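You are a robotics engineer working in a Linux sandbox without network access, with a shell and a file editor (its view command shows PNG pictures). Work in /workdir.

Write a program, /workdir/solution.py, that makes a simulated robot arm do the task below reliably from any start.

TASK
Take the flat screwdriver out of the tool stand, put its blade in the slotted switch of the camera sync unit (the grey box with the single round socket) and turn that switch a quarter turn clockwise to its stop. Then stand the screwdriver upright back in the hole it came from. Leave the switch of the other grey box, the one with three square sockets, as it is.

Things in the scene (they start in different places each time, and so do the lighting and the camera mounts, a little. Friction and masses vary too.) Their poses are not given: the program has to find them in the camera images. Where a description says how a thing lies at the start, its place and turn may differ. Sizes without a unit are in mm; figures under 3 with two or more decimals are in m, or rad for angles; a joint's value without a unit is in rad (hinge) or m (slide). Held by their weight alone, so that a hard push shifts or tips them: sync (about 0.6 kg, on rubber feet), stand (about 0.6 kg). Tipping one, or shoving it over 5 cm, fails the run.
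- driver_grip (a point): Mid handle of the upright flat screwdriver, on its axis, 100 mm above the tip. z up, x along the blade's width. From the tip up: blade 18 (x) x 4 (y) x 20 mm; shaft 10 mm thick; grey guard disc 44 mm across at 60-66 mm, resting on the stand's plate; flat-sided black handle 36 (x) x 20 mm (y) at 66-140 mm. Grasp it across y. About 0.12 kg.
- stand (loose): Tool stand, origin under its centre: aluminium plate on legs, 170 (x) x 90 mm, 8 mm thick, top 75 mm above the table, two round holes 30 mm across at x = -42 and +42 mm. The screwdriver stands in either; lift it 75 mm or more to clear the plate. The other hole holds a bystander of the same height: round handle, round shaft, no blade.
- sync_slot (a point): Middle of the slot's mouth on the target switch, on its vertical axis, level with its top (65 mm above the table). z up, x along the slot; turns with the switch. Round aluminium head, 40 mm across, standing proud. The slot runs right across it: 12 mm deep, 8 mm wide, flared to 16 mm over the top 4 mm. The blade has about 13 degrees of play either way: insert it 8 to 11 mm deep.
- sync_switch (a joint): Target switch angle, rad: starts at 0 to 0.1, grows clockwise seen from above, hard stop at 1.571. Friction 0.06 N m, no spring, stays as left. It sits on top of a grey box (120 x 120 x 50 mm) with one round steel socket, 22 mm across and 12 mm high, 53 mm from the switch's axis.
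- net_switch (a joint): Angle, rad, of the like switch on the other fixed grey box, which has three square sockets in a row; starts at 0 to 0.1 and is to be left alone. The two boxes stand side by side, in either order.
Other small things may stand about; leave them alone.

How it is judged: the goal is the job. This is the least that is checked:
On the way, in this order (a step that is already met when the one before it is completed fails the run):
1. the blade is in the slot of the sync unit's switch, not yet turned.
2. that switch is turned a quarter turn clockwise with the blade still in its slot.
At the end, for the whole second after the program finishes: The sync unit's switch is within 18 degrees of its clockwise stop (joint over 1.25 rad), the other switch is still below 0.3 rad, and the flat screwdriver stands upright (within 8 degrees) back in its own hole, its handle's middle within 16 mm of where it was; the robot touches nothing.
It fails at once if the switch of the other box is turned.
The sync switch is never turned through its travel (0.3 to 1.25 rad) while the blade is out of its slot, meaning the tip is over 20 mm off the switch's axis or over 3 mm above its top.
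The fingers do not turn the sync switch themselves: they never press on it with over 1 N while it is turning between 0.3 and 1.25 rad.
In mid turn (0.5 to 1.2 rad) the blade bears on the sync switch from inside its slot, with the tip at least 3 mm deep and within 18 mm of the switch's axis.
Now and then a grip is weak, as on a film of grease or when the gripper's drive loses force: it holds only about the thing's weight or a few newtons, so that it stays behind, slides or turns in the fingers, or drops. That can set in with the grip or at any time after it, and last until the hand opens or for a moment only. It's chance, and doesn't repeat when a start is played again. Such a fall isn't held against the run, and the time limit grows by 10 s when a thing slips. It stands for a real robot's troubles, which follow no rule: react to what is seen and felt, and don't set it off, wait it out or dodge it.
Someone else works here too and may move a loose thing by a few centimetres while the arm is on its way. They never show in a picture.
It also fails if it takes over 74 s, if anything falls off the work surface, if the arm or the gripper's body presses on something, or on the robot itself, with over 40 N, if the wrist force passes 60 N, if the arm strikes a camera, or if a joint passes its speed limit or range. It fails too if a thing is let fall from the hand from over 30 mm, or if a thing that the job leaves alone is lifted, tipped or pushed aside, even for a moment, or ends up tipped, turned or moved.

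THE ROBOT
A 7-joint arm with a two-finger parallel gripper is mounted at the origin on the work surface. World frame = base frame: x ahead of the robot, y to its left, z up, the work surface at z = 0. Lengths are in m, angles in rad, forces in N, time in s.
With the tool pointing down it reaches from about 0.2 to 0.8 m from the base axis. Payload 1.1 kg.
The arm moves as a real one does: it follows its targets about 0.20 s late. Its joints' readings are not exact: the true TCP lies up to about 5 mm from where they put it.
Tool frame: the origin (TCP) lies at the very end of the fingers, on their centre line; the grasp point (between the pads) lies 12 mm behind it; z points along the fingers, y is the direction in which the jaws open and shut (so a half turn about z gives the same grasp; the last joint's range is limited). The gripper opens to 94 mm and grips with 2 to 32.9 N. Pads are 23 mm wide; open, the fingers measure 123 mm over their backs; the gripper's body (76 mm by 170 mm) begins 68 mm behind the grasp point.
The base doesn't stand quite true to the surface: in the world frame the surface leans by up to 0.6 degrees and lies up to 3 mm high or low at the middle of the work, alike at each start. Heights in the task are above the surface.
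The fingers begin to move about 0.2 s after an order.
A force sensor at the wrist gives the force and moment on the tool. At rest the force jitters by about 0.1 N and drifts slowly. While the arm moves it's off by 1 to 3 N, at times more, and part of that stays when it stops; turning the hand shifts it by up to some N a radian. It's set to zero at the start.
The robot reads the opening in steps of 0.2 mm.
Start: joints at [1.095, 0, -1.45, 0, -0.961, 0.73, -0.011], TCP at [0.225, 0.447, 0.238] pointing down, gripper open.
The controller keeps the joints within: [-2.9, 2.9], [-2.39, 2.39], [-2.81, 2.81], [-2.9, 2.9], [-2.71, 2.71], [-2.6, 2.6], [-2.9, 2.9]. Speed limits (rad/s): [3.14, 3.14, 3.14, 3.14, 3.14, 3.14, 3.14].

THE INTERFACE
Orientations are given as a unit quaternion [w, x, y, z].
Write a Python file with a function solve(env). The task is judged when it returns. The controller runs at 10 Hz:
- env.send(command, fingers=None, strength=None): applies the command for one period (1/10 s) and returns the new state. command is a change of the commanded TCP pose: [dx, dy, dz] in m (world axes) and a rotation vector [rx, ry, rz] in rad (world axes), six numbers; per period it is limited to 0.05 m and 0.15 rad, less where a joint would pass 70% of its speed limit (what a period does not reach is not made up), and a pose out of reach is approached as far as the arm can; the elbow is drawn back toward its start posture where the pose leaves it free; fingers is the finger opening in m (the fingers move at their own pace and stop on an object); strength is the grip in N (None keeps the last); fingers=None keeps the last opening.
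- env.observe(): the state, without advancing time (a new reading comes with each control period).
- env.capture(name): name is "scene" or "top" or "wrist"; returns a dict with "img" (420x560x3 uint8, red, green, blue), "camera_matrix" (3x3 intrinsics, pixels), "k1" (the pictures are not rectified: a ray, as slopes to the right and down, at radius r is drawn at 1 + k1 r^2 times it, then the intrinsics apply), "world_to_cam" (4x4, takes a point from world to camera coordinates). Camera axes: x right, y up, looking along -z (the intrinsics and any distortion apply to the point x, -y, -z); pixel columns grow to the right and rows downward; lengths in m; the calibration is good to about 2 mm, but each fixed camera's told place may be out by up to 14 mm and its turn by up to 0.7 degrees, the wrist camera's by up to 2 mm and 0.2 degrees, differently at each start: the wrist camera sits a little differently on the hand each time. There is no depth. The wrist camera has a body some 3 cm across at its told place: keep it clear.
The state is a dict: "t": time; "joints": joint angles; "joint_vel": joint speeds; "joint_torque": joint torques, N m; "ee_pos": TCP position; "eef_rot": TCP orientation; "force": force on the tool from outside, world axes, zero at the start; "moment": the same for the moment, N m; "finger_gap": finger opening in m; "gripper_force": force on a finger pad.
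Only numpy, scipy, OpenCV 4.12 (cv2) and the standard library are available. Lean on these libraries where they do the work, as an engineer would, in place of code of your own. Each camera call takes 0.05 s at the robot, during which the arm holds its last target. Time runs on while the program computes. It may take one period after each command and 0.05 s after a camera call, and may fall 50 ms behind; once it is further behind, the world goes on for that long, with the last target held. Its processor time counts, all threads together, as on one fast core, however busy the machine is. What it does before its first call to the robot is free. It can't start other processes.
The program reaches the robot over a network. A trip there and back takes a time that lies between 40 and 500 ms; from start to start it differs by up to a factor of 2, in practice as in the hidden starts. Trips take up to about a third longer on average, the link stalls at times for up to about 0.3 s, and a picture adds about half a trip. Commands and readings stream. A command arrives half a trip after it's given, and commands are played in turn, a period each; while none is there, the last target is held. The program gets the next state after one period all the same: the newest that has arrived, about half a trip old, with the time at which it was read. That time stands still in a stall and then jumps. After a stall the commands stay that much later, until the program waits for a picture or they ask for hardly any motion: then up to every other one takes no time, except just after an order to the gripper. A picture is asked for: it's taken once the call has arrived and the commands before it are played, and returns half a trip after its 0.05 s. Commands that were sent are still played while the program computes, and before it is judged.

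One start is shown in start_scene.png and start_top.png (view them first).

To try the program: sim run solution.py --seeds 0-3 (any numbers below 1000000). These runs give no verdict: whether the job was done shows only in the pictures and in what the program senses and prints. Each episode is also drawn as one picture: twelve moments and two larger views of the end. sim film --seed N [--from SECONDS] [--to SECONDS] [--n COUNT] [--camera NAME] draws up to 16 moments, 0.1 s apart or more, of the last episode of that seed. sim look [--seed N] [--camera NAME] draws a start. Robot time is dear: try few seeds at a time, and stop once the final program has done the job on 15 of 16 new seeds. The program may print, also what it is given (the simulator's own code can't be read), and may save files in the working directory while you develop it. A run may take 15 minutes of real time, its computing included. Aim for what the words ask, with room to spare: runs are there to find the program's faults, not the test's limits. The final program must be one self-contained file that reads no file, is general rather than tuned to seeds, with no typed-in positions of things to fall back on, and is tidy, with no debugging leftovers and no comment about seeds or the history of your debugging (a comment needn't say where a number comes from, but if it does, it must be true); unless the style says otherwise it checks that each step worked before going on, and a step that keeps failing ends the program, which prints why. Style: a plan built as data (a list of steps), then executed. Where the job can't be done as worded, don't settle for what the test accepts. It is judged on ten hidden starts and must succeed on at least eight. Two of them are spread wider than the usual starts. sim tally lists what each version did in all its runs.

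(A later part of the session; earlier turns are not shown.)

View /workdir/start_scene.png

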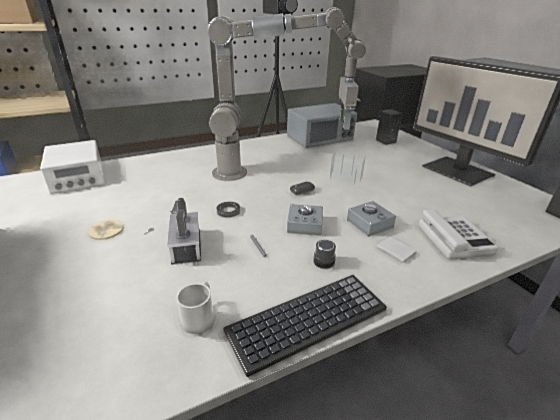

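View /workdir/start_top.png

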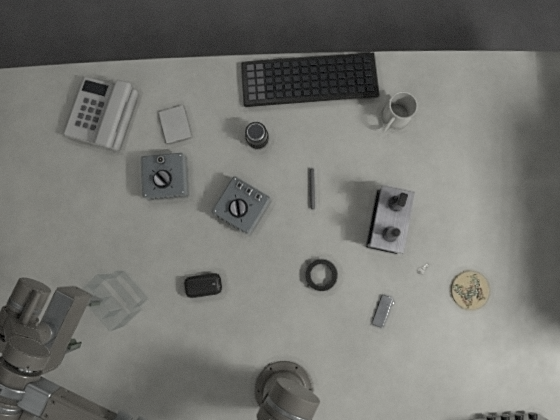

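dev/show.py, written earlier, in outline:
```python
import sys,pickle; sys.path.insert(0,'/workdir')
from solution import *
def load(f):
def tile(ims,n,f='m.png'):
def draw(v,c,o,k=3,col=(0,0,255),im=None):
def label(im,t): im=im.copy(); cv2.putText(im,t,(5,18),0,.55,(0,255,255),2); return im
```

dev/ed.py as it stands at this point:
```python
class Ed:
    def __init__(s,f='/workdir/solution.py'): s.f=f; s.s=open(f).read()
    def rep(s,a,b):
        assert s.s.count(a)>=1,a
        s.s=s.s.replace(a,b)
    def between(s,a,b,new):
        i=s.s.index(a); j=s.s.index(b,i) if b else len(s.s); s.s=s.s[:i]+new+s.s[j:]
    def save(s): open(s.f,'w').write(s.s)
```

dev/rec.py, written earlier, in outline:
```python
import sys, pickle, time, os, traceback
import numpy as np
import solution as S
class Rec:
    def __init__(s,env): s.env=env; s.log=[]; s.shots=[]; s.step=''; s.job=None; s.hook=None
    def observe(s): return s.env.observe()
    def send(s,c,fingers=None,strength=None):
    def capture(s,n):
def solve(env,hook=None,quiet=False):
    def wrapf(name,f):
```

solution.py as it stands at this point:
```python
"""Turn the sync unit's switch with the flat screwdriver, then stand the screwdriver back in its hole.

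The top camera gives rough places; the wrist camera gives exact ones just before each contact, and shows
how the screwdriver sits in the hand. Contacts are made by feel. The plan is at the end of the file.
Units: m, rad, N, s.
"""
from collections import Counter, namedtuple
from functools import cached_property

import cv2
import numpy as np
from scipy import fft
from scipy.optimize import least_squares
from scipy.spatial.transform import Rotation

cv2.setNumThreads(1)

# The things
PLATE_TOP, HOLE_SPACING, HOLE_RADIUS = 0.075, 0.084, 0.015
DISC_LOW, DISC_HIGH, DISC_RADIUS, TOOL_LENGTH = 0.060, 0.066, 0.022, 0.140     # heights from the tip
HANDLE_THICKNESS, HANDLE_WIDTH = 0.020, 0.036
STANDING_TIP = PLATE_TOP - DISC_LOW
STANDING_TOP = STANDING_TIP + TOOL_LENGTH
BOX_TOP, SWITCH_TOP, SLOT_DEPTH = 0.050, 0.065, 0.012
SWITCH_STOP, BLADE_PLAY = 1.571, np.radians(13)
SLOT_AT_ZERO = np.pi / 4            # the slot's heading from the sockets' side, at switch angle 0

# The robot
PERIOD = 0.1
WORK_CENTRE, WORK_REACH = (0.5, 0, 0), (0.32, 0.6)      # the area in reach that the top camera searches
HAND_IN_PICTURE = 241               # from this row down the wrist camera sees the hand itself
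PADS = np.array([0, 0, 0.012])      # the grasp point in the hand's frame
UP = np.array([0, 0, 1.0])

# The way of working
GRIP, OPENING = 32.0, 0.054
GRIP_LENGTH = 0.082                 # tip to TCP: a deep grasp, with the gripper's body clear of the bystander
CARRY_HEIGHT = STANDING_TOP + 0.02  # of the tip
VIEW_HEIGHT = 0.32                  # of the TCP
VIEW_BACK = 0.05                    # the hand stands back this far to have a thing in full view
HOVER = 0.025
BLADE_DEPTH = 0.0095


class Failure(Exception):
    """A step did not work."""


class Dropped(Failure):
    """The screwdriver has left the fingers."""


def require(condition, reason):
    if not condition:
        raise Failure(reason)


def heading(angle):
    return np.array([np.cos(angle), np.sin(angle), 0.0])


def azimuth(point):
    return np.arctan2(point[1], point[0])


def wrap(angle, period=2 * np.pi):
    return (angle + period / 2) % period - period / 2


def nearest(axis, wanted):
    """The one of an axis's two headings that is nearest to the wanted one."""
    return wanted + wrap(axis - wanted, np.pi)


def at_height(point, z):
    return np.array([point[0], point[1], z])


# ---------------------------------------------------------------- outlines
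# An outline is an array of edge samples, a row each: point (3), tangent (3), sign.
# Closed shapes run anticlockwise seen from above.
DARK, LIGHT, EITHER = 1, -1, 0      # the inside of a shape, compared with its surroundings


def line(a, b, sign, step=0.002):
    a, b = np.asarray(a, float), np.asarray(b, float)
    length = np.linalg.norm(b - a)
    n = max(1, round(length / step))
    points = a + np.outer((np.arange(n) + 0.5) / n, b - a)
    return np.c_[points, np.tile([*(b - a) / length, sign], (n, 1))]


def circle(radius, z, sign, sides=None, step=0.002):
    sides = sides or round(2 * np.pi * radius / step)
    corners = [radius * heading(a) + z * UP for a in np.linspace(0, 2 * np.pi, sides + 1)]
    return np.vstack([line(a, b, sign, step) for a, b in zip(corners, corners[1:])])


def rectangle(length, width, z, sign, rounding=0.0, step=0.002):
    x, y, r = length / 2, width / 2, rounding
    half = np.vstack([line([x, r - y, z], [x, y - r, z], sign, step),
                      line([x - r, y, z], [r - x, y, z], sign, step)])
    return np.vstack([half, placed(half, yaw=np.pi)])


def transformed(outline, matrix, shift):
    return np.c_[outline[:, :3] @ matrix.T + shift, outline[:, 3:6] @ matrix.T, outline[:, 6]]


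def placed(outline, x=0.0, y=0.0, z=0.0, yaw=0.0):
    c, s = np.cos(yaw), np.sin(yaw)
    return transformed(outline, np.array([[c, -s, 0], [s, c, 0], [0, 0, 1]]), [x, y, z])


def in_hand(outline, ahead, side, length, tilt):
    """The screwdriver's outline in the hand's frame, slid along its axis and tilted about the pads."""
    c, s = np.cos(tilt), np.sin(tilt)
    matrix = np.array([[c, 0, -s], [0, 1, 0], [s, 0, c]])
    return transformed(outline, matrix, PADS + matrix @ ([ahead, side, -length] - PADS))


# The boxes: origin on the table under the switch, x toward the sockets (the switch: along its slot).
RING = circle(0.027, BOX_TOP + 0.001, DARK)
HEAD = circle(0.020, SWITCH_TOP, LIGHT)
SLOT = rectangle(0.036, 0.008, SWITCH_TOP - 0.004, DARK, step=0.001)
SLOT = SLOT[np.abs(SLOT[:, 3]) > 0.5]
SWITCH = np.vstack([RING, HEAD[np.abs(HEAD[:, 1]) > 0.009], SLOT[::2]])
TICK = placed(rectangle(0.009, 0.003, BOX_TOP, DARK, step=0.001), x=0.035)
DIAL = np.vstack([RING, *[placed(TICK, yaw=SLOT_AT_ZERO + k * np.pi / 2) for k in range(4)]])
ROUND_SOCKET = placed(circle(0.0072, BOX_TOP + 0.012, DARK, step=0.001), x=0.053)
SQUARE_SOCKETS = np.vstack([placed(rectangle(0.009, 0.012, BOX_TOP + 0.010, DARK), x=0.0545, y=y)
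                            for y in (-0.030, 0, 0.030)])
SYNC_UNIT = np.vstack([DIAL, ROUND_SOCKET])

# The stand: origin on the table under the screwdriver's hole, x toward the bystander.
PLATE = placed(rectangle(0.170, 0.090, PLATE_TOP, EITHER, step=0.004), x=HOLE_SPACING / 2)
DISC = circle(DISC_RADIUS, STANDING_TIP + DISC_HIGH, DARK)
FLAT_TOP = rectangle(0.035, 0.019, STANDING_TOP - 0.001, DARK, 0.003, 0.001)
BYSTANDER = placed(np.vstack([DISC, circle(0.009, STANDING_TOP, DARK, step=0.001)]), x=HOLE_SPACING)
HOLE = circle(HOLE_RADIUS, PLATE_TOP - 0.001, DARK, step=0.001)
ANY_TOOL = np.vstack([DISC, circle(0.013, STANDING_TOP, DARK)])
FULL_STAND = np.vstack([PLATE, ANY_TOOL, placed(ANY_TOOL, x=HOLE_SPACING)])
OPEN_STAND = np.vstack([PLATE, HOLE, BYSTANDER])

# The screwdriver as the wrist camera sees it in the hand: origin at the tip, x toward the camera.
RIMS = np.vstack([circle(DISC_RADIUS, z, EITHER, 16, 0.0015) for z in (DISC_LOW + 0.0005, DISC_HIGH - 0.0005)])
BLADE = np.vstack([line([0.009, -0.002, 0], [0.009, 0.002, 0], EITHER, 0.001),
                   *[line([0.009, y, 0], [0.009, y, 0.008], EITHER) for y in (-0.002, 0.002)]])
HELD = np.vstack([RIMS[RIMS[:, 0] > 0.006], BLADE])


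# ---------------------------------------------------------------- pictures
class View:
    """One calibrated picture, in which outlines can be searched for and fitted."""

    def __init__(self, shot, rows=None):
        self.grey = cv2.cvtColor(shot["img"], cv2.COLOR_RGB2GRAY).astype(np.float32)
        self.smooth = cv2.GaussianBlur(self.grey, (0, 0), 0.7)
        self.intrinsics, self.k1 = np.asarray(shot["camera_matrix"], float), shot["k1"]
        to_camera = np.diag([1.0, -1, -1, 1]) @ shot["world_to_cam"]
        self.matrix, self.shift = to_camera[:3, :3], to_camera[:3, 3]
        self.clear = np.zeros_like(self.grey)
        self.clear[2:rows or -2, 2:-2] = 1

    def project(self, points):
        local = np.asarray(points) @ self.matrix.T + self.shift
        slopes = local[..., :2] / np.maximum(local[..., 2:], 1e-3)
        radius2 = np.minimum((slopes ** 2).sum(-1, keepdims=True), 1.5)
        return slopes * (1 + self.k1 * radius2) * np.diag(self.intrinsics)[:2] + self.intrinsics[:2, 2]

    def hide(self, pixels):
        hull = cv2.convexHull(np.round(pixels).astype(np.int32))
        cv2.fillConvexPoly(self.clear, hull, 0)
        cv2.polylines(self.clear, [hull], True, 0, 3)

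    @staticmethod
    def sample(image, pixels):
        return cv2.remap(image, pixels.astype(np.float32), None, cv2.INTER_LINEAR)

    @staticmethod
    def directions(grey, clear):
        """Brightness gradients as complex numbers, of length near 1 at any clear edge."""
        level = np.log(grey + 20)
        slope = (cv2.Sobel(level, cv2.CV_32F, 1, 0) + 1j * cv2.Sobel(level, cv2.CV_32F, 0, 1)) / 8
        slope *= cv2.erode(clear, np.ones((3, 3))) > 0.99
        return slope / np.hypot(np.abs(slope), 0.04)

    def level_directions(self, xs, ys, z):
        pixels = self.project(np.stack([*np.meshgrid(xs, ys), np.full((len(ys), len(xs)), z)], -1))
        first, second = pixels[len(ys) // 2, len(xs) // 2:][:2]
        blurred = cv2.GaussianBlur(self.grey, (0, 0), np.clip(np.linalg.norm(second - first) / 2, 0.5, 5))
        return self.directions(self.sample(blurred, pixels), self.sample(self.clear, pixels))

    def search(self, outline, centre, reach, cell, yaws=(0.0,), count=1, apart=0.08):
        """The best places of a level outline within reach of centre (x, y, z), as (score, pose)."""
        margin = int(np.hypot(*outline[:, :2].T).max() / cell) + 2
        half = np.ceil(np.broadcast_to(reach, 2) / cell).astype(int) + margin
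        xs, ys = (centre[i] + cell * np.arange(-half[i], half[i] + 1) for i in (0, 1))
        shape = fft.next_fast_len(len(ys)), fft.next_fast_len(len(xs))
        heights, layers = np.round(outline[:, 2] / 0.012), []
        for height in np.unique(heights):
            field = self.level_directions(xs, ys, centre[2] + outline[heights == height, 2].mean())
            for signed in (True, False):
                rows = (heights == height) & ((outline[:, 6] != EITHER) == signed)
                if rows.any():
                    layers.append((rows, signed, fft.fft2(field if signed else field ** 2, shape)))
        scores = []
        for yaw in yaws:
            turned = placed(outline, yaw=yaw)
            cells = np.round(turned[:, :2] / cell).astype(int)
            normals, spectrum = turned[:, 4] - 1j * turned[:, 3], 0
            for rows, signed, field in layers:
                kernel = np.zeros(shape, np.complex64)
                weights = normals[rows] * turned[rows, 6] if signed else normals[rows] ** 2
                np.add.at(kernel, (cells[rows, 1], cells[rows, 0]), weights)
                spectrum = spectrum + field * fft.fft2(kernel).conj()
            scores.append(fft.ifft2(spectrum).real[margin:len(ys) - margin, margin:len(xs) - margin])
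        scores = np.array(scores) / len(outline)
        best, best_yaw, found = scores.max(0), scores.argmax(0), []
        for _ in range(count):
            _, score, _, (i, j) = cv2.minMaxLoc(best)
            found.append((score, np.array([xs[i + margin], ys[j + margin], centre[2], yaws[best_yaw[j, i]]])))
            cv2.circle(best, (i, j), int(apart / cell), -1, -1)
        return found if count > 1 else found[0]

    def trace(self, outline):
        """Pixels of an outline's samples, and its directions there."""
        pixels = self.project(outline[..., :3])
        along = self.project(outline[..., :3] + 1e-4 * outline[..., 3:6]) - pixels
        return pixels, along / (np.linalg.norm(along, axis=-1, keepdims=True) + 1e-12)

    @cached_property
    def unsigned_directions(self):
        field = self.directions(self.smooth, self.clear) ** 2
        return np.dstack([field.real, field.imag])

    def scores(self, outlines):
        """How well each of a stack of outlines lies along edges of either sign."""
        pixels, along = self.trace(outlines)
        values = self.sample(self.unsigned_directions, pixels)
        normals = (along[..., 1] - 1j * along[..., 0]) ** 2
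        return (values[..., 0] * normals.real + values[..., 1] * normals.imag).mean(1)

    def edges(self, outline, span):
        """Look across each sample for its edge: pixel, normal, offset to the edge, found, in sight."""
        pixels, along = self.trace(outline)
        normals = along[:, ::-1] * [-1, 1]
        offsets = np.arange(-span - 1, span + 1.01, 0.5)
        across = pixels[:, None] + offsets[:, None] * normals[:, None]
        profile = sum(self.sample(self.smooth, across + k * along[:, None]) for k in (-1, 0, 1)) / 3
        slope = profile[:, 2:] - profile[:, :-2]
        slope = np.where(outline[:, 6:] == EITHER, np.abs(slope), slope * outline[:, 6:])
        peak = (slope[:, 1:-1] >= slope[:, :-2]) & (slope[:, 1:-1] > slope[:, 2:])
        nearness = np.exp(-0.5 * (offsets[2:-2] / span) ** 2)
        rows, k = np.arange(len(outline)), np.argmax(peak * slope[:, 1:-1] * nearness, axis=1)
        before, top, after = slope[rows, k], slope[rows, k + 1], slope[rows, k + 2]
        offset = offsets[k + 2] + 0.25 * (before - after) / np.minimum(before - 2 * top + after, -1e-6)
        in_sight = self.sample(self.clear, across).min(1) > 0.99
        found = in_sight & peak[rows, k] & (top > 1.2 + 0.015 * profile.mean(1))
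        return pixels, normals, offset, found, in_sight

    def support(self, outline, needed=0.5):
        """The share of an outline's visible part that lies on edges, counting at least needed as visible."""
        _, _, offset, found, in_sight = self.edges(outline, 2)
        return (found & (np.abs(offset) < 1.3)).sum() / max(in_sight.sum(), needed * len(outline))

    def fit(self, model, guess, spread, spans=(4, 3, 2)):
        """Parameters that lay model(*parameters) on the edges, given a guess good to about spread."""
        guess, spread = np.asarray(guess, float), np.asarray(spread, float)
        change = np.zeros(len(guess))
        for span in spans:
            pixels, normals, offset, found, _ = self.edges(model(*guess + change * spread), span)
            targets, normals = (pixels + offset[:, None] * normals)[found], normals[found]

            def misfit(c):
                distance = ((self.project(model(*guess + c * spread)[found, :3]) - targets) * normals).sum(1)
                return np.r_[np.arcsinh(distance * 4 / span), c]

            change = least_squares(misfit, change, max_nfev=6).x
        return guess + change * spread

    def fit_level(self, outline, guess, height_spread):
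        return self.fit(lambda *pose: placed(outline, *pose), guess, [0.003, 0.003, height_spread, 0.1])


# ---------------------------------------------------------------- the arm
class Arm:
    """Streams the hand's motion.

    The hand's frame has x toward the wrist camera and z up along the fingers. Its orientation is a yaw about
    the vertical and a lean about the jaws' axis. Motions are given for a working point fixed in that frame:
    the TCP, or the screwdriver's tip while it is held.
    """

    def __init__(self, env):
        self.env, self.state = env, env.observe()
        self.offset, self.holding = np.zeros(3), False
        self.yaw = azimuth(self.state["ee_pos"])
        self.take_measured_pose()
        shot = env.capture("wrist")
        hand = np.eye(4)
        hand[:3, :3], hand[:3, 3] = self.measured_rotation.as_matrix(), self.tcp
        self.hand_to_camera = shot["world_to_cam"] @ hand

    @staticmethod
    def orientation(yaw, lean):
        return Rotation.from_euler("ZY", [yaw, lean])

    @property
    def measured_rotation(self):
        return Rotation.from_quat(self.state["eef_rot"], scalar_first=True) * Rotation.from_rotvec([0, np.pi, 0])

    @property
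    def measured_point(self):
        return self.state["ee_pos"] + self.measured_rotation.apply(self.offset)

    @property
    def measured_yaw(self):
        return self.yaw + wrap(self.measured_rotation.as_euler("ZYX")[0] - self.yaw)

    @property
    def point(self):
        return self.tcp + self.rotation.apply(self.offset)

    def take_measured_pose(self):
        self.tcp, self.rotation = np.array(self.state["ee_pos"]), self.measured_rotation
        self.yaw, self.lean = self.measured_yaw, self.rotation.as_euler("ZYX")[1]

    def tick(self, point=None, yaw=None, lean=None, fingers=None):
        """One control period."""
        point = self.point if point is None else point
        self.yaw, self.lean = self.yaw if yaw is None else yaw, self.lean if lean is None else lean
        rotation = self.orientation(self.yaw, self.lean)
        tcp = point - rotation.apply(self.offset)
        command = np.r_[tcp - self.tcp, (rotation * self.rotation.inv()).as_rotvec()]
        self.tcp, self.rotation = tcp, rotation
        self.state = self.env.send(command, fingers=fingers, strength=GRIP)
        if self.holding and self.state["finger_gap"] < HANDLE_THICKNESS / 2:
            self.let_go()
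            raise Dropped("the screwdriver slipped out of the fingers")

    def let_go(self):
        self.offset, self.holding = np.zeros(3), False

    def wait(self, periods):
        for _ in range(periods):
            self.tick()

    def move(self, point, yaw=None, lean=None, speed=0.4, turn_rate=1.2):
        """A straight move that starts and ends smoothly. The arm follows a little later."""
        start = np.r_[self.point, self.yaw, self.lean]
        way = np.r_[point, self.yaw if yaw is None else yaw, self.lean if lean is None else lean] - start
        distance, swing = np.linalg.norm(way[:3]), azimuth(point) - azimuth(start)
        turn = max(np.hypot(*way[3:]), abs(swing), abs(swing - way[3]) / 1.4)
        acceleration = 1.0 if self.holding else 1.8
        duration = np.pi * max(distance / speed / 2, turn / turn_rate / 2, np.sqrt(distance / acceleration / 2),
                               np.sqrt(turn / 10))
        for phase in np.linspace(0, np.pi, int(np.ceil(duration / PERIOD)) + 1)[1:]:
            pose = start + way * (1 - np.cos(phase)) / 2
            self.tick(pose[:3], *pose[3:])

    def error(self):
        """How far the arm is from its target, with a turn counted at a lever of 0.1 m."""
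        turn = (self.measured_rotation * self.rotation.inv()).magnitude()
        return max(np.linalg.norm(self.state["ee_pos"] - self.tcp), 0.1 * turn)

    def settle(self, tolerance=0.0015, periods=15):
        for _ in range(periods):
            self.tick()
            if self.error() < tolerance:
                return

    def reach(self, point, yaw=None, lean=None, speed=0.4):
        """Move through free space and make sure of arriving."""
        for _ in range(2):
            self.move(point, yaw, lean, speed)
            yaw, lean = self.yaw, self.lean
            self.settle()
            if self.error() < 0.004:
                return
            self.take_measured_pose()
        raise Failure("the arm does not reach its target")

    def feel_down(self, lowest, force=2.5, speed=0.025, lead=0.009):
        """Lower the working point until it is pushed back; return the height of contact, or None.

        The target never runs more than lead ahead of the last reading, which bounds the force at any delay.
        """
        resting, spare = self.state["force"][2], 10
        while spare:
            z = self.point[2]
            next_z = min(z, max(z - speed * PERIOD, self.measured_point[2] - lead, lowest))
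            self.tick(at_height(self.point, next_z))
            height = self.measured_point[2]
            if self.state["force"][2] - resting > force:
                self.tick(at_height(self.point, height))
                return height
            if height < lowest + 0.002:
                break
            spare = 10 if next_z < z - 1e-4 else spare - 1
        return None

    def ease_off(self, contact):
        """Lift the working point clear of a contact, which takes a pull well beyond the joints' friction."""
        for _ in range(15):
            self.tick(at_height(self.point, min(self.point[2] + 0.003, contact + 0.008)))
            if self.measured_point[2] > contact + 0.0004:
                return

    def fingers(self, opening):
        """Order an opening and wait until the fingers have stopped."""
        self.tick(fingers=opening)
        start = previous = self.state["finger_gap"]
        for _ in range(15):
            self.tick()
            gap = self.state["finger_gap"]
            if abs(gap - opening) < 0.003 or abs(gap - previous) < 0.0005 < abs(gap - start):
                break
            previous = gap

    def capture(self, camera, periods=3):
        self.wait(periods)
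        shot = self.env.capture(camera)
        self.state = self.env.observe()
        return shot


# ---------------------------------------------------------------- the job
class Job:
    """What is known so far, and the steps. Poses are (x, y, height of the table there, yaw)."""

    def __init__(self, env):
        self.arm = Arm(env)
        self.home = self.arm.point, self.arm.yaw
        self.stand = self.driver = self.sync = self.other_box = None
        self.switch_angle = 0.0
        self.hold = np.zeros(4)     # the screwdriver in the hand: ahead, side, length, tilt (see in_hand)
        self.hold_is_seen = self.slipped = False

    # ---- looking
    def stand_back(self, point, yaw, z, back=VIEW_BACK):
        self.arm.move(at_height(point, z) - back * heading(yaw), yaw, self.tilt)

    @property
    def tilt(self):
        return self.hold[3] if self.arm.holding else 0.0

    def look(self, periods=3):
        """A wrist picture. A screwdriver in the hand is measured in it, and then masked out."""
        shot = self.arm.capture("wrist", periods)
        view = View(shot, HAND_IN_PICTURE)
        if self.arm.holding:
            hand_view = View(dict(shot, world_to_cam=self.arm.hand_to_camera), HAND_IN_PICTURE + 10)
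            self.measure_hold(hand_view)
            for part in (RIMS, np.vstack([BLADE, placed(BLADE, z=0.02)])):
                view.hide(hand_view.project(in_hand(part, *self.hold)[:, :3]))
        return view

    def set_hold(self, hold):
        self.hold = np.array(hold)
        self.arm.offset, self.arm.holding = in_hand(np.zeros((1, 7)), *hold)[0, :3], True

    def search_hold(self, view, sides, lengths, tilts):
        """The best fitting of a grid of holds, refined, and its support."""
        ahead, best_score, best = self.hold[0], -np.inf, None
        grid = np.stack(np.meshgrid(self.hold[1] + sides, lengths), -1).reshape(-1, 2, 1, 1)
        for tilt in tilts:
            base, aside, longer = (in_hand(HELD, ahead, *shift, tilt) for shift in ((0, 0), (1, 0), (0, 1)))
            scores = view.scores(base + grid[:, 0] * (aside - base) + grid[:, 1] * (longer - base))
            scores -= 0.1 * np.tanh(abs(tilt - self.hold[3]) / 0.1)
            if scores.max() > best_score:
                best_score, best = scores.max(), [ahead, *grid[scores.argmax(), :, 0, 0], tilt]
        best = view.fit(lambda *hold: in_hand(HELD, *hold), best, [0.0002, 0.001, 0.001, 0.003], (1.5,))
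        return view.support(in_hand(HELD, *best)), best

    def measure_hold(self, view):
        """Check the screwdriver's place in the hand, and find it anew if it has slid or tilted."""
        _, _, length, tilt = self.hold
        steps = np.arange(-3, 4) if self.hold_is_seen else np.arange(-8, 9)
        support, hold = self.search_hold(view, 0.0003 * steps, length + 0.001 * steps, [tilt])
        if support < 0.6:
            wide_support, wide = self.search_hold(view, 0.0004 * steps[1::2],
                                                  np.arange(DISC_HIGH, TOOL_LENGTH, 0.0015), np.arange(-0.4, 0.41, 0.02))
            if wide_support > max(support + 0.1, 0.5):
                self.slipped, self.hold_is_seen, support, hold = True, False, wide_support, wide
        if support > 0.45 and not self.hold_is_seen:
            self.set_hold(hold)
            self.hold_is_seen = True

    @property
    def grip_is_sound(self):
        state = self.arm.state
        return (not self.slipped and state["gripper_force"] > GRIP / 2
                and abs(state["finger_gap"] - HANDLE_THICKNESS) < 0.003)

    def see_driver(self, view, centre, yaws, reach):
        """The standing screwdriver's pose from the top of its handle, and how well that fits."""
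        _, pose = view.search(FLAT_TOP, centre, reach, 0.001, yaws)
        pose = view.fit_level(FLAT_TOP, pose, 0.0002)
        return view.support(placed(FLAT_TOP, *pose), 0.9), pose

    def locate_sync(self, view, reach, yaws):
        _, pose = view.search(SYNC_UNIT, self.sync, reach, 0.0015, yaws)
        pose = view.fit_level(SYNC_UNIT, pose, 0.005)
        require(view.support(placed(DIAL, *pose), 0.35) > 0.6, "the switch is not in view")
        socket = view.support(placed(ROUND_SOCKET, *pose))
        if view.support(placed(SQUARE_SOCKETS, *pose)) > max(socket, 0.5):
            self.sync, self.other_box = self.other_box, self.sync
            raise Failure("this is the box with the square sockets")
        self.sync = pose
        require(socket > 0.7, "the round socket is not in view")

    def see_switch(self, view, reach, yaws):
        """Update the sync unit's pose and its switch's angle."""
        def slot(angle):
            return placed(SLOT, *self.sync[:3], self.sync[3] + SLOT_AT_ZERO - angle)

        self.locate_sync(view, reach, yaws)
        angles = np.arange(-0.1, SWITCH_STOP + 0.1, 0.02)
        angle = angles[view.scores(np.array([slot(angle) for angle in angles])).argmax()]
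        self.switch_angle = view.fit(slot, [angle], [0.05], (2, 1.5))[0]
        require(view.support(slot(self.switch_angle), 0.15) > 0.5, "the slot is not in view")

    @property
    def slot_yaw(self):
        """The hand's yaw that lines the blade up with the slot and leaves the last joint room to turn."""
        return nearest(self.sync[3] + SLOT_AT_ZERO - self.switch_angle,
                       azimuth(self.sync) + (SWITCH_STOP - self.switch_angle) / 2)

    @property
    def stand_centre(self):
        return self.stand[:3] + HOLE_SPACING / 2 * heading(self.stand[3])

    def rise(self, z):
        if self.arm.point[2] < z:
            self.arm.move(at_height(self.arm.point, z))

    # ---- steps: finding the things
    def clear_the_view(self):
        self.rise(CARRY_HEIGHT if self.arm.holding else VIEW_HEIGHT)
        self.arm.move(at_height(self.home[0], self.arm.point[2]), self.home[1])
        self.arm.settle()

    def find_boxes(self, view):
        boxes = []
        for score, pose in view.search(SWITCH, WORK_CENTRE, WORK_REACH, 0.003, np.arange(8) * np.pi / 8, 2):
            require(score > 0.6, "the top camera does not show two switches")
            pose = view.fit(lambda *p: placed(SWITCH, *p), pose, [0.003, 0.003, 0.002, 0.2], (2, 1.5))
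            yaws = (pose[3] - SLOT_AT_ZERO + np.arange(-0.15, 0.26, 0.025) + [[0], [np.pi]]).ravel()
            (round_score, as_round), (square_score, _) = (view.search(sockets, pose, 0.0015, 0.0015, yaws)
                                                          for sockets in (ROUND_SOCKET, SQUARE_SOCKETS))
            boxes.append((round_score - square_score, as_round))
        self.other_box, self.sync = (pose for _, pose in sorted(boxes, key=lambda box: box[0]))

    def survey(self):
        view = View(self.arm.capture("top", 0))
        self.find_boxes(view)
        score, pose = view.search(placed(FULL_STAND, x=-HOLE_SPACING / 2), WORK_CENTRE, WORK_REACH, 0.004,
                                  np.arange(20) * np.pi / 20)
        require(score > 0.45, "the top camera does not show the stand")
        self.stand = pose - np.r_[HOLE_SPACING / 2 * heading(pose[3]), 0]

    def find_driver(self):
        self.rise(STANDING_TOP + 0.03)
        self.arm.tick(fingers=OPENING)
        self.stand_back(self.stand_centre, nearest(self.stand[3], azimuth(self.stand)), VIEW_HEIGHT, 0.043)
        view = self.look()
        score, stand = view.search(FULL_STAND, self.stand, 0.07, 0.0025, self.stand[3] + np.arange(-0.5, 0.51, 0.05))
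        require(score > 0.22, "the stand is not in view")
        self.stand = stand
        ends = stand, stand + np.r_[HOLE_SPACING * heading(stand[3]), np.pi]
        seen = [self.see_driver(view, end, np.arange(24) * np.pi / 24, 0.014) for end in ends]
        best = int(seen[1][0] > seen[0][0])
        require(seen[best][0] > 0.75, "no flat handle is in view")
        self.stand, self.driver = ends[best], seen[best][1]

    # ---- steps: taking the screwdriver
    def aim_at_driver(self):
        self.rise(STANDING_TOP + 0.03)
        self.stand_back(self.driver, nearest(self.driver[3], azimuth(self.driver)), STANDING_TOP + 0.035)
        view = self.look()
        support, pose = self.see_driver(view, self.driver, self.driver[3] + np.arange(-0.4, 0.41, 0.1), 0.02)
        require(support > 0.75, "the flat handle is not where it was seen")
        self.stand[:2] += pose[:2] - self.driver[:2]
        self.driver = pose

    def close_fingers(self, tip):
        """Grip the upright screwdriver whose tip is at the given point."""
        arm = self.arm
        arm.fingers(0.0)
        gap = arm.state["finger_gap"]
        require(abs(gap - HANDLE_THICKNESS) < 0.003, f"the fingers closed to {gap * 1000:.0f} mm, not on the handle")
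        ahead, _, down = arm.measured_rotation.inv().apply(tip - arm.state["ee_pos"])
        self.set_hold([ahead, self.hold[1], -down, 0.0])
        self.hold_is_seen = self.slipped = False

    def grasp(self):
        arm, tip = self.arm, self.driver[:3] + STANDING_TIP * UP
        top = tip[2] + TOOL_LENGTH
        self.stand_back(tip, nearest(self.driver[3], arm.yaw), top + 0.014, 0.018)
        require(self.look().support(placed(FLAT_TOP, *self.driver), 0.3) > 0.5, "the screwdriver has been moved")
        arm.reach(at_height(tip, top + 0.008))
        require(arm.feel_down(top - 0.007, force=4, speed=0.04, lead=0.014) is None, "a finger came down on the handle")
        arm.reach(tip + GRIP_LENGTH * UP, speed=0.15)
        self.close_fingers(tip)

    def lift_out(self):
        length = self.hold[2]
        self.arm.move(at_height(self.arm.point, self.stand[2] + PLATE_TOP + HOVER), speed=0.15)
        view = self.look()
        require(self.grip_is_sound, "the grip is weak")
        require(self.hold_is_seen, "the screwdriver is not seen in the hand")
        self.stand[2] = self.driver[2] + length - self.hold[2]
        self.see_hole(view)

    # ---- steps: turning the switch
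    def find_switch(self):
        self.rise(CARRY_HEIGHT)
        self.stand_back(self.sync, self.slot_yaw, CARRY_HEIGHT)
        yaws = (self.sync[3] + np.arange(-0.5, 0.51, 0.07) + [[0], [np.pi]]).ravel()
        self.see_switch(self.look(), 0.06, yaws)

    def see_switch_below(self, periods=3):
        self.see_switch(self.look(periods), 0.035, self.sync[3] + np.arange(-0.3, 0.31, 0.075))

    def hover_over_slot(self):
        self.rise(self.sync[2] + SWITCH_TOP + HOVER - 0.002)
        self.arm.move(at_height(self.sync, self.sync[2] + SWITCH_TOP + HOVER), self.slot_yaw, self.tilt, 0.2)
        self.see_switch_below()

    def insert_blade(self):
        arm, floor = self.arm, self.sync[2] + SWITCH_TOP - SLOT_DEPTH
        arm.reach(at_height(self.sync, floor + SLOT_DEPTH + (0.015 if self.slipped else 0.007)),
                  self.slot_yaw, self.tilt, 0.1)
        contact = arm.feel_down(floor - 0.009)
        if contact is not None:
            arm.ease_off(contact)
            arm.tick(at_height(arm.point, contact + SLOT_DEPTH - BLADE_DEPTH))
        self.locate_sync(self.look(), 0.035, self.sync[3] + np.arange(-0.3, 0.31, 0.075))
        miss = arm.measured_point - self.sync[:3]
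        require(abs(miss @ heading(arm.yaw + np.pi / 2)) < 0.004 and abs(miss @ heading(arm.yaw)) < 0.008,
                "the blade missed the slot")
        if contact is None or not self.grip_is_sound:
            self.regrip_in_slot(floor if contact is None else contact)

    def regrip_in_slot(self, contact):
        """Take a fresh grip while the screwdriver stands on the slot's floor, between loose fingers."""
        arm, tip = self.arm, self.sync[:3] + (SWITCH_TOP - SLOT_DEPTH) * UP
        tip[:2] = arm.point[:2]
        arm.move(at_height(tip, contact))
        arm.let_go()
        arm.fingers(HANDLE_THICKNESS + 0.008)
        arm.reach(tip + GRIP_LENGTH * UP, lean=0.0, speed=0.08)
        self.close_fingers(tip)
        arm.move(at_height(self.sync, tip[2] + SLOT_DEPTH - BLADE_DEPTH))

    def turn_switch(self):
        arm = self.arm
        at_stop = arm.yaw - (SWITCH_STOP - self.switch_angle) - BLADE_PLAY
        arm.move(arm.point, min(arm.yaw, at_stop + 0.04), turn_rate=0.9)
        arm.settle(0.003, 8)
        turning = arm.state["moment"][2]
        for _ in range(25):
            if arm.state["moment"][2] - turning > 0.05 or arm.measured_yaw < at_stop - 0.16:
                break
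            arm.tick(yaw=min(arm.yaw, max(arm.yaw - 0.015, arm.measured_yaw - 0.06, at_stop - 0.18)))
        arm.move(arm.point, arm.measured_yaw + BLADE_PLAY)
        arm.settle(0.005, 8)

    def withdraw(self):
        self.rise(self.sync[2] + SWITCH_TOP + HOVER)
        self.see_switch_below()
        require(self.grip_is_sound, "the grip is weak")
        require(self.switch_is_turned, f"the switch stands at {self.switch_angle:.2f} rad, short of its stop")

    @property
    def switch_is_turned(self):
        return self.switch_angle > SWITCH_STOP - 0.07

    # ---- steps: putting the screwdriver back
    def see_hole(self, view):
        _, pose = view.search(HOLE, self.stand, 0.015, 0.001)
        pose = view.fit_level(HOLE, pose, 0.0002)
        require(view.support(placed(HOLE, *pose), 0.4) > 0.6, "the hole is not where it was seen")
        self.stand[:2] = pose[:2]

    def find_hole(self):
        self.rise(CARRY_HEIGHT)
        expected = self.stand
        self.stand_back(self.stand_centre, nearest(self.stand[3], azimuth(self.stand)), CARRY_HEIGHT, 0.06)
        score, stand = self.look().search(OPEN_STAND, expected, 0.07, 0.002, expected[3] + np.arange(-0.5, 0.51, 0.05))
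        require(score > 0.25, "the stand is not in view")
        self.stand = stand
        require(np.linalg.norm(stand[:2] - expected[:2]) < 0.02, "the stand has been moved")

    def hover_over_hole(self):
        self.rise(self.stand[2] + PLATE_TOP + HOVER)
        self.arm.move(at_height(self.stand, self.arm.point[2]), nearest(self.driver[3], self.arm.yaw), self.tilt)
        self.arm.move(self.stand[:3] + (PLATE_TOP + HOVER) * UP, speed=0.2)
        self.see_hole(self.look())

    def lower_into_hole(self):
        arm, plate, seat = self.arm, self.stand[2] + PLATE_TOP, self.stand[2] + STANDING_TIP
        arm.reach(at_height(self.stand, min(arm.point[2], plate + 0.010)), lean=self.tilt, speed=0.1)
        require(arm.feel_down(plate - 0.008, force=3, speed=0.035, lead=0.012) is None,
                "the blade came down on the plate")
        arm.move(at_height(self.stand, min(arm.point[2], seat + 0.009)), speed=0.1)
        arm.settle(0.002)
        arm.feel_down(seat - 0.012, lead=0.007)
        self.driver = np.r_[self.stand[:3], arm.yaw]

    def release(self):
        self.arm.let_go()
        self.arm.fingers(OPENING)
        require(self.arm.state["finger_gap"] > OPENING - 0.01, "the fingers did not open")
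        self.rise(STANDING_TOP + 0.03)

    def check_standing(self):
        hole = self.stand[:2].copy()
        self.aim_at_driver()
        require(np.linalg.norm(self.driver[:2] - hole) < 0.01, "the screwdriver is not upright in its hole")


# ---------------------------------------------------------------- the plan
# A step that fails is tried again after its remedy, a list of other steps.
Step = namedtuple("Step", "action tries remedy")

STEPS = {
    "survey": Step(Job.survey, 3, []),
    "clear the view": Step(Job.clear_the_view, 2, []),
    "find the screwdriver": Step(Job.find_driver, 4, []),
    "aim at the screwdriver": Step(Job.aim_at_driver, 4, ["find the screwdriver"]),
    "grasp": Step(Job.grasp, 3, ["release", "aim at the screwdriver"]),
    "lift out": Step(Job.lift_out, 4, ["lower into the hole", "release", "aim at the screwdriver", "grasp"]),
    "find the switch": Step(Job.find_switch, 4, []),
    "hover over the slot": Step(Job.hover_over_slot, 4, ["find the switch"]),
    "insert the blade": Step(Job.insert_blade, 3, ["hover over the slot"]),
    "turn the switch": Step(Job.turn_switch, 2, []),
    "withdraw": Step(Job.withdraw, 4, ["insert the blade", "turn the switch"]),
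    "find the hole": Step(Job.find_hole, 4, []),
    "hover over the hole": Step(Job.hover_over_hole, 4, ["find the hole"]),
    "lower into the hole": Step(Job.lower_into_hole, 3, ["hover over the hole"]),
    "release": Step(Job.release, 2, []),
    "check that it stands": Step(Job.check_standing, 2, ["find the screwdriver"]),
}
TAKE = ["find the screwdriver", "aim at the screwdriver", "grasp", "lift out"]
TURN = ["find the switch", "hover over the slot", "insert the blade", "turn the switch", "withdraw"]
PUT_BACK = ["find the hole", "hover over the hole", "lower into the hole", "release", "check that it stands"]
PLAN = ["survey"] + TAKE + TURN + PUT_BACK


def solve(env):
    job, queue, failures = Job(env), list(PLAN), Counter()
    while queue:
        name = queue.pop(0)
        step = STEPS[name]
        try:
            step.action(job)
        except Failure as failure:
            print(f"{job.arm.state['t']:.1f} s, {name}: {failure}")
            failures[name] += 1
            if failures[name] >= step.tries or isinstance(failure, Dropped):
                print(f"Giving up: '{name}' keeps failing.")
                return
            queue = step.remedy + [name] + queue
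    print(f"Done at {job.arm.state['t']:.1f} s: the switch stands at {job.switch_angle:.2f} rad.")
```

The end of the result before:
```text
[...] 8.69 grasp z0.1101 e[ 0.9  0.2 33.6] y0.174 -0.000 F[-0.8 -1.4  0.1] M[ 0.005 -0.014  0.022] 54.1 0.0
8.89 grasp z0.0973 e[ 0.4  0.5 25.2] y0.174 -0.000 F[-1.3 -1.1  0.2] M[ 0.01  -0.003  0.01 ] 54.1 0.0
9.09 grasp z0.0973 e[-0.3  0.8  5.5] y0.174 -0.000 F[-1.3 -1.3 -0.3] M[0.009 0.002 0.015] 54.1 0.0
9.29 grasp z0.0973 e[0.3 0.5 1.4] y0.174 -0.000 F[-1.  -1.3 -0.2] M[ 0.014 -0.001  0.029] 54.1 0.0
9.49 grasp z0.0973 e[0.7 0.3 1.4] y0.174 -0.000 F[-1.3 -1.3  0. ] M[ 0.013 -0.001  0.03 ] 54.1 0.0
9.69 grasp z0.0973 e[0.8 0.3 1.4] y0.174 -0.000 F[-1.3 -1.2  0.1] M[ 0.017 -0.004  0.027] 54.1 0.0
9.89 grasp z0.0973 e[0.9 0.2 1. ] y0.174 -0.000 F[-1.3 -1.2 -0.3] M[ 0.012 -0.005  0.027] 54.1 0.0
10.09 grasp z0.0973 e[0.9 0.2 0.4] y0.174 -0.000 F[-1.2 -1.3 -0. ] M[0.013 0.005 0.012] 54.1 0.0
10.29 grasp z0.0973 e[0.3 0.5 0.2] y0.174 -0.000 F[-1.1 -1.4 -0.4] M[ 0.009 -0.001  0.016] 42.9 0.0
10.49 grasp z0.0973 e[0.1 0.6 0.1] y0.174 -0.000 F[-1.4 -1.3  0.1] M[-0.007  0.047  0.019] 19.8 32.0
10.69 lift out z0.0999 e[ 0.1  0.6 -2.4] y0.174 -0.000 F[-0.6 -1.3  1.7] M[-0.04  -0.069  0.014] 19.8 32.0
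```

```bash
cd /workdir/dev; cat > t5.py <<'E'
from show import *
import glob
views=[]
for f in ['218868050','218869152','218869928','218868381']:
    log,shots,H=load(f)
    j=[x[4] for x in shots if x[0]=='insert the blade'][0]
    L=[s for n,p,y,s in log if n=='insert the blade']; k=np.argmax([s['force'][2] for s in L])
    k0=[i for i,s in enumerate(L) if s['force'][2]>L[8]['force'][2]+2.5][0]
    L2=[s for n,p,y,s in log if n=='lower into the hole']; k2=[i for i,s in enumerate(L2) if s['force'][2]>L2[8]['force'][2]+2.5][0]
    print(f,'slot',(L[k0]['ee_pos'][2]-j['hold'][2]-j['sync'][2]-.053)*1000,'seat',(L2[k2]['ee_pos'][2]-j['hold'][2]-j['stand'][2]-.015)*1000)
    for st,n,c,s,jj in shots:
        if s['gripper_force']>5: views.append((f,st,View(dict(c,world_to_cam=H),251),j['hold']))
def mk(r1,z1,r2,z2,bx):
    R=np.vstack([circle(r,z,0,16,.0015) for r,z in ((r1,z1),(r2,z2))]); return R[R[:,0]>.006],placed(BLADE,x=bx)
for par in [(.022,.0605,.022,.0655,0),(.022,.061,.022,.065,0),(.022,.061,.0215,.066,0),(.022,.0615,.022,.0645,0)]:
    R,B=mk(*par); M=np.vstack([R,B]); out=[]
    for f,st,v,h in views:
        p=v.fit(lambda *q:in_hand(M,*q),[*h[:3],0],[.0002,.001,.003,.01],(2,1.5))
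        out.append([p[2]-h[2],p[3],v.support(in_hand(M,*p))])
    out=np.array(out); print(par,out.mean(0),out.std(0),out.min(0)[2])
E
python3 t5.py
```

```text
218868050 slot 0.7492413930752645 seat 0.0330629372967961
218869152 slot -0.9814803625907906 seat 0.03497442457585376
218869928 slot 0.016418016130739788 seat 0.027607074892035954
218868381 slot 0.8280098669434521 seat 0.005856080595487145
(0.022, 0.0605, 0.022, 0.0655, 0) [-0.0002 -0.008   0.739 ] [0.0007 0.0038 0.0915] 0.5555555555555556
(0.022, 0.061, 0.022, 0.065, 0) [-0.0005 -0.0068  0.7547] [0.0005 0.0033 0.0766] 0.6
(0.022, 0.061, 0.0215, 0.066, 0) [ 0.0006 -0.0103  0.6766] [0.0017 0.0063 0.087 ] 0.5588235294117647
(0.022, 0.0615, 0.022, 0.0645, 0) [-0.0004 -0.0068  0.7482] [0.0004 0.0033 0.0843] 0.5352112676056338
```

```bash
cd /workdir/dev; python3 - <<'E'
from ed import *
e=Ed()
e.rep('(DISC_LOW + 0.0005, DISC_HIGH - 0.0005)','(DISC_LOW + 0.001, DISC_HIGH - 0.001)')
e.rep('return self.hold[3] if self.arm.holding else 0.0','return self.hold[3] if self.arm.holding and abs(self.hold[3]) > 0.03 else 0.0')
e.rep('''            if wide_support > max(support + 0.1, 0.5):
''','''            moved = abs(wide[2] - length) > 0.005 or abs(wide[3] - tilt) > 0.04
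            if moved and wide_support > max(support + 0.1, 0.5):
''')
e.between('    def insert_blade(','    def turn_switch(','''    def insert_blade(self):
        arm, top = self.arm, self.sync[2] + SWITCH_TOP
        arm.reach(at_height(self.sync, top + (0.015 if self.slipped else 0.006)), self.slot_yaw, self.tilt, 0.1)
        contact = arm.feel_down(top - BLADE_DEPTH)
        self.locate_sync(self.look(2), 0.035, self.sync[3] + np.arange(-0.3, 0.31, 0.075))
        miss = arm.measured_point - self.sync[:3]
        require(abs(miss @ heading(arm.yaw + np.pi / 2)) < 0.004 and abs(miss @ heading(arm.yaw)) < 0.008,
                "the blade missed the slot")
        if not self.grip_is_sound:
            if contact is None:
                arm.feel_down(top - SLOT_DEPTH - 0.004, force=1.8, lead=0.005)
            self.regrip_in_slot()
        elif contact is not None:
            arm.ease_off(contact)
            arm.move(at_height(self.sync, contact + SLOT_DEPTH - BLADE_DEPTH))
        arm.settle(0.0012, 8)

    def regrip_in_slot(self):
        """Take a fresh grip while the screwdriver stands on the slot's floor, between loose fingers."""
        arm = self.arm
        tip = at_height(arm.point, self.sync[2] + SWITCH_TOP - SLOT_DEPTH)
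        arm.let_go()
        arm.fingers(HANDLE_THICKNESS + 0.008)
        arm.reach(tip + GRIP_LENGTH * UP, lean=0.0, speed=0.08)
        self.close_fingers(tip)
        arm.move(at_height(self.sync, tip[2] + SLOT_DEPTH - BLADE_DEPTH))

''')
e.between('    def turn_switch(','    def withdraw(','''    def turn_switch(self):
        """Turn briskly to just short of the stop, creep until the stop is felt, and unload the blade."""
        arm = self.arm
        near_stop = arm.yaw - (SWITCH_STOP - self.switch_angle) - BLADE_PLAY
        arm.move(arm.point, near_stop - 0.02, turn_rate=0.9)
        arm.settle(0.002, 8)
        turning = arm.state["moment"][2]
        for _ in range(25):
            if arm.state["moment"][2] - turning > 0.03 or arm.measured_yaw < near_stop - 0.14:
                break
            arm.tick(yaw=min(arm.yaw, max(arm.yaw - 0.01, arm.measured_yaw - 0.035)))
        arm.move(arm.point, arm.measured_yaw + BLADE_PLAY)

''')
e.save()
E
cat > recq.py <<'E'
import sys; sys.path.insert(0,'/workdir/dev')
import rec
def solve(env): rec.solve(env,quiet=True)
E
cd ..; sim run dev/recq.py --seeds 6-17 | grep -v drawn | cut -c1-260
```

```text
seed 6: ran (50.35 s, 0.47 s of it while the program computed)
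  peaks (forces smoothed over 0.04 s; joint_speed as a share of its limit): {'wrist_N': 14.93, 'joint_speed': 0.39}
  printed:
    11.4 s, lift out: the hole is not where it was seen
    24.0 s, lift out: the hole is not where it was seen
    36.3 s, lift out: the hole is not where it was seen
    48.9 s, lift out: the hole is not where it was seen
    Giving up: 'lift out' keeps failing.
    /workdir/dev/runs/219030824.pkl
seed 7: ran (41.28 s, 0.37 s of it while the program computed)
  peaks (forces smoothed over 0.04 s; joint_speed as a share of its limit): {'wrist_N': 11.91, 'joint_speed': 0.38}
  printed:
    Done at 39.9 s: the switch stands at 1.56 rad.
    /workdir/dev/runs/219017681.pkl
seed 8: ran (36.65 s, 0.48 s of it while the program computed)
  peaks (forces smoothed over 0.04 s; joint_speed as a share of its limit): {'wrist_N': 13.73, 'joint_speed': 0.42}; upsets: ['sync was moved 16 mm at 15.7 s']
  printed:
    Done at 35.3 s: the switch stands at 1.56 rad.
    /workdir/dev/runs/219013360.pkl
seed 9: ran (40.32 s, 0.53 s of it while the program computed)
  peaks (forces smoothed over 0.04 s; joint_speed as a share of its limit): {'wrist_N': 12.43, 'joint_speed': 0.31}; upsets: ['sync was moved 22 mm at 16.8 s']
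  printed:
    Done at 38.9 s: the switch stands at 1.56 rad.
    /workdir/dev/runs/219019582.pkl
seed 10: ran (38.28 s, 0.48 s of it while the program computed)
  peaks (forces smoothed over 0.04 s; joint_speed as a share of its limit): {'wrist_N': 11.0, 'joint_speed': 0.51}
  printed:
    Done at 36.9 s: the switch stands at 1.56 rad.
    /workdir/dev/runs/219081789.pkl
seed 11: ran (37.13 s, 0.52 s of it while the program computed)
  peaks (forces smoothed over 0.04 s; joint_speed as a share of its limit): {'wrist_N': 12.29, 'joint_speed': 0.5}
  printed:
    Done at 35.7 s: the switch stands at 1.56 rad.
    /workdir/dev/runs/219089101.pkl
seed 12: ran (40.66 s, 0.34 s of it while the program computed)
  peaks (forces smoothed over 0.04 s; joint_speed as a share of its limit): {'wrist_N': 12.39, 'joint_speed': 0.46}
  printed:
    Done at 39.3 s: the switch stands at 1.57 rad.
    /workdir/dev/runs/219093591.pkl
seed 13: ran (39.41 s, 0.33 s of it while the program computed)
  peaks (forces smoothed over 0.04 s; joint_speed as a share of its limit): {'wrist_N': 18.06, 'joint_speed': 0.46}; upsets: ['sync was moved 32 mm at 14.5 s']
  printed:
    Done at 38.0 s: the switch stands at 1.57 rad.
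    /workdir/dev/runs/219100554.pkl
seed 14: ran (39.25 s, 0.55 s of it while the program computed)
  peaks (forces smoothed over 0.04 s; joint_speed as a share of its limit): {'wrist_N': 11.76, 'joint_speed': 0.42}
  printed:
    Done at 37.9 s: the switch stands at 1.57 rad.
    /workdir/dev/runs/219148258.pkl
seed 15: ran (37.18 s, 0.47 s of it while the program computed)
  peaks (forces smoothed over 0.04 s; joint_speed as a share of its limit): {'wrist_N': 13.74, 'joint_speed': 0.51}
  printed:
    Done at 35.8 s: the switch stands at 1.57 rad.
    /workdir/dev/runs/219157165.pkl
seed 16: ran (39.51 s, 0.23 s of it while the program computed)
  peaks (forces smoothed over 0.04 s; joint_speed as a share of its limit): {'wrist_N': 10.74, 'joint_speed': 0.39}; upsets: ['sync was moved 20 mm at 15.4 s']
  printed:
    Done at 38.1 s: the switch stands at 1.57 rad.
    /workdir/dev/runs/219158397.pkl
seed 17: ran (25.06 s, 0.26 s of it while the program computed)
  peaks (forces smoothed over 0.04 s; joint_speed as a share of its limit): {'wrist_N': 16.67, 'joint_speed': 0.42}
  printed:
    6.6 s, grasp: the screwdriver has been moved
    9.0 s, grasp: the screwdriver has been moved
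    16.3 s, lift out: the hole is not where it was seen
    23.7 s, grasp: the screwdriver has been moved
    Giving up: 'grasp' keeps failing.
    /workdir/dev/runs/219144548.pkl
12 run
```

```bash
cd /workdir/dev; python3 - <<'E'
from show import *
ims=[]
for f,idx in (('219030824',range(2,7)),('219144548',range(2,13))):
  log,shots,H=load(f)
  print('\n'.join(pickle.load(open(f'runs/{f}.pkl','rb'))[2][:6]))
  for i in idx:
    st,n,c,s,j=shots[i]; v=View(c,241)
    o=placed(HOLE,*j['stand']) if st=='lift out' or 'driver' not in j else placed(FLAT_TOP,*j['driver'])
    ims.append(label(draw(v,c,o,2)[:540,360:860],f"{s['t']:.1f} {st}"))
tile(ims,4)
E
```

View /workdir/dev/m.png

```text
  0.5 survey                   hold [0. 0. 0. 0.] ang 0.000 stand [ 0.35  -0.212  0.     0.   ] drv None sync [ 0.4309 -0.0169  0.0018 -0.05  ] gf 0
  4.2 find the screwdriver     hold [0. 0. 0. 0.] ang 0.000 stand [ 0.4389 -0.2112  0.      3.0916] drv [ 0.4417 -0.2118  0.0002  2.8851] sync [ 0.4309 -0.0169  0.0018 -0.05  ] gf 0
  5.5 aim at the screwdriver   hold [0. 0. 0. 0.] ang 0.000 stand [ 0.4388 -0.2107  0.      3.0916] drv [ 0.4416 -0.2113  0.0006  2.885 ] sync [ 0.4309 -0.0169  0.0018 -0.05  ] gf 0
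 10.0 grasp                    hold [-0.0005  0.      0.083   0.    ] ang 0.000 stand [ 0.4388 -0.2107  0.      3.0916] drv [ 0.4416 -0.2113  0.0006  2.885 ] sync [ 0.4309 -0.0169  0.0018 -0.05  ] gf 32
 11.4 lift out                 hold [-0.0004 -0.0007  0.0766 -0.0008] ang 0.000 stand [ 0.4388 -0.2107  0.007   3.0916] drv [ 0.4416 -0.2113  0.0006  2.885 ] sync [ 0.4309 -0.0169  0.0018 -0.05  ] gf 32
 15.6 lower into the hole      hold [-0.0004 -0.0007  0.0766 -0.0008] ang 0.000 stand [ 0.4388 -0.2107  0.007   3.0916] drv [ 0.4388 -0.2107  0.007  -0.2566] sync [ 0.4309 -0.0169  0.0018 -0.05  ] gf 32
  0.5 survey                   hold [0. 0. 0. 0.] ang 0.000 stand [ 0.3897 -0.3417  0.      2.3562] drv None sync [ 0.5     0.0776 -0.0002 -0.0643] gf 0
  4.4 find the screwdriver     hold [0. 0. 0. 0.] ang 0.000 stand [ 0.3478 -0.2998  0.      5.4978] drv [ 0.3482 -0.2997  0.0001  2.4117] sync [ 0.5     0.0776 -0.0002 -0.0643] gf 0
  5.7 aim at the screwdriver   hold [0. 0. 0. 0.] ang 0.000 stand [ 0.3485 -0.2998  0.      5.4978] drv [ 0.3489 -0.2998  0.0004  2.417 ] sync [ 0.5     0.0776 -0.0002 -0.0643] gf 0
  6.6 grasp                    hold [0. 0. 0. 0.] ang 0.000 stand [ 0.3485 -0.2998  0.      5.4978] drv [ 0.3489 -0.2998  0.0004  2.417 ] sync [ 0.5     0.0776 -0.0002 -0.0643] gf 0
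  7.1 release                  hold [0. 0. 0. 0.] ang 0.000 stand [ 0.3485 -0.2998  0.      5.4978] drv [ 0.3489 -0.2998  0.0004  2.417 ] sync [ 0.5     0.0776 -0.0002 -0.0643] gf 0
  8.0 aim at the screwdriver   hold [0. 0. 0. 0.] ang 0.000 stand [ 0.3485 -0.2998  0.      5.4978] drv [ 0.3489 -0.2997  0.0009  2.4192] sync [ 0.5     0.0776 -0.0002 -0.0643] gf 0
Traceback (most recent call last):
  File "<stdin>", line 7, in <module>
IndexError: list index out of range
```

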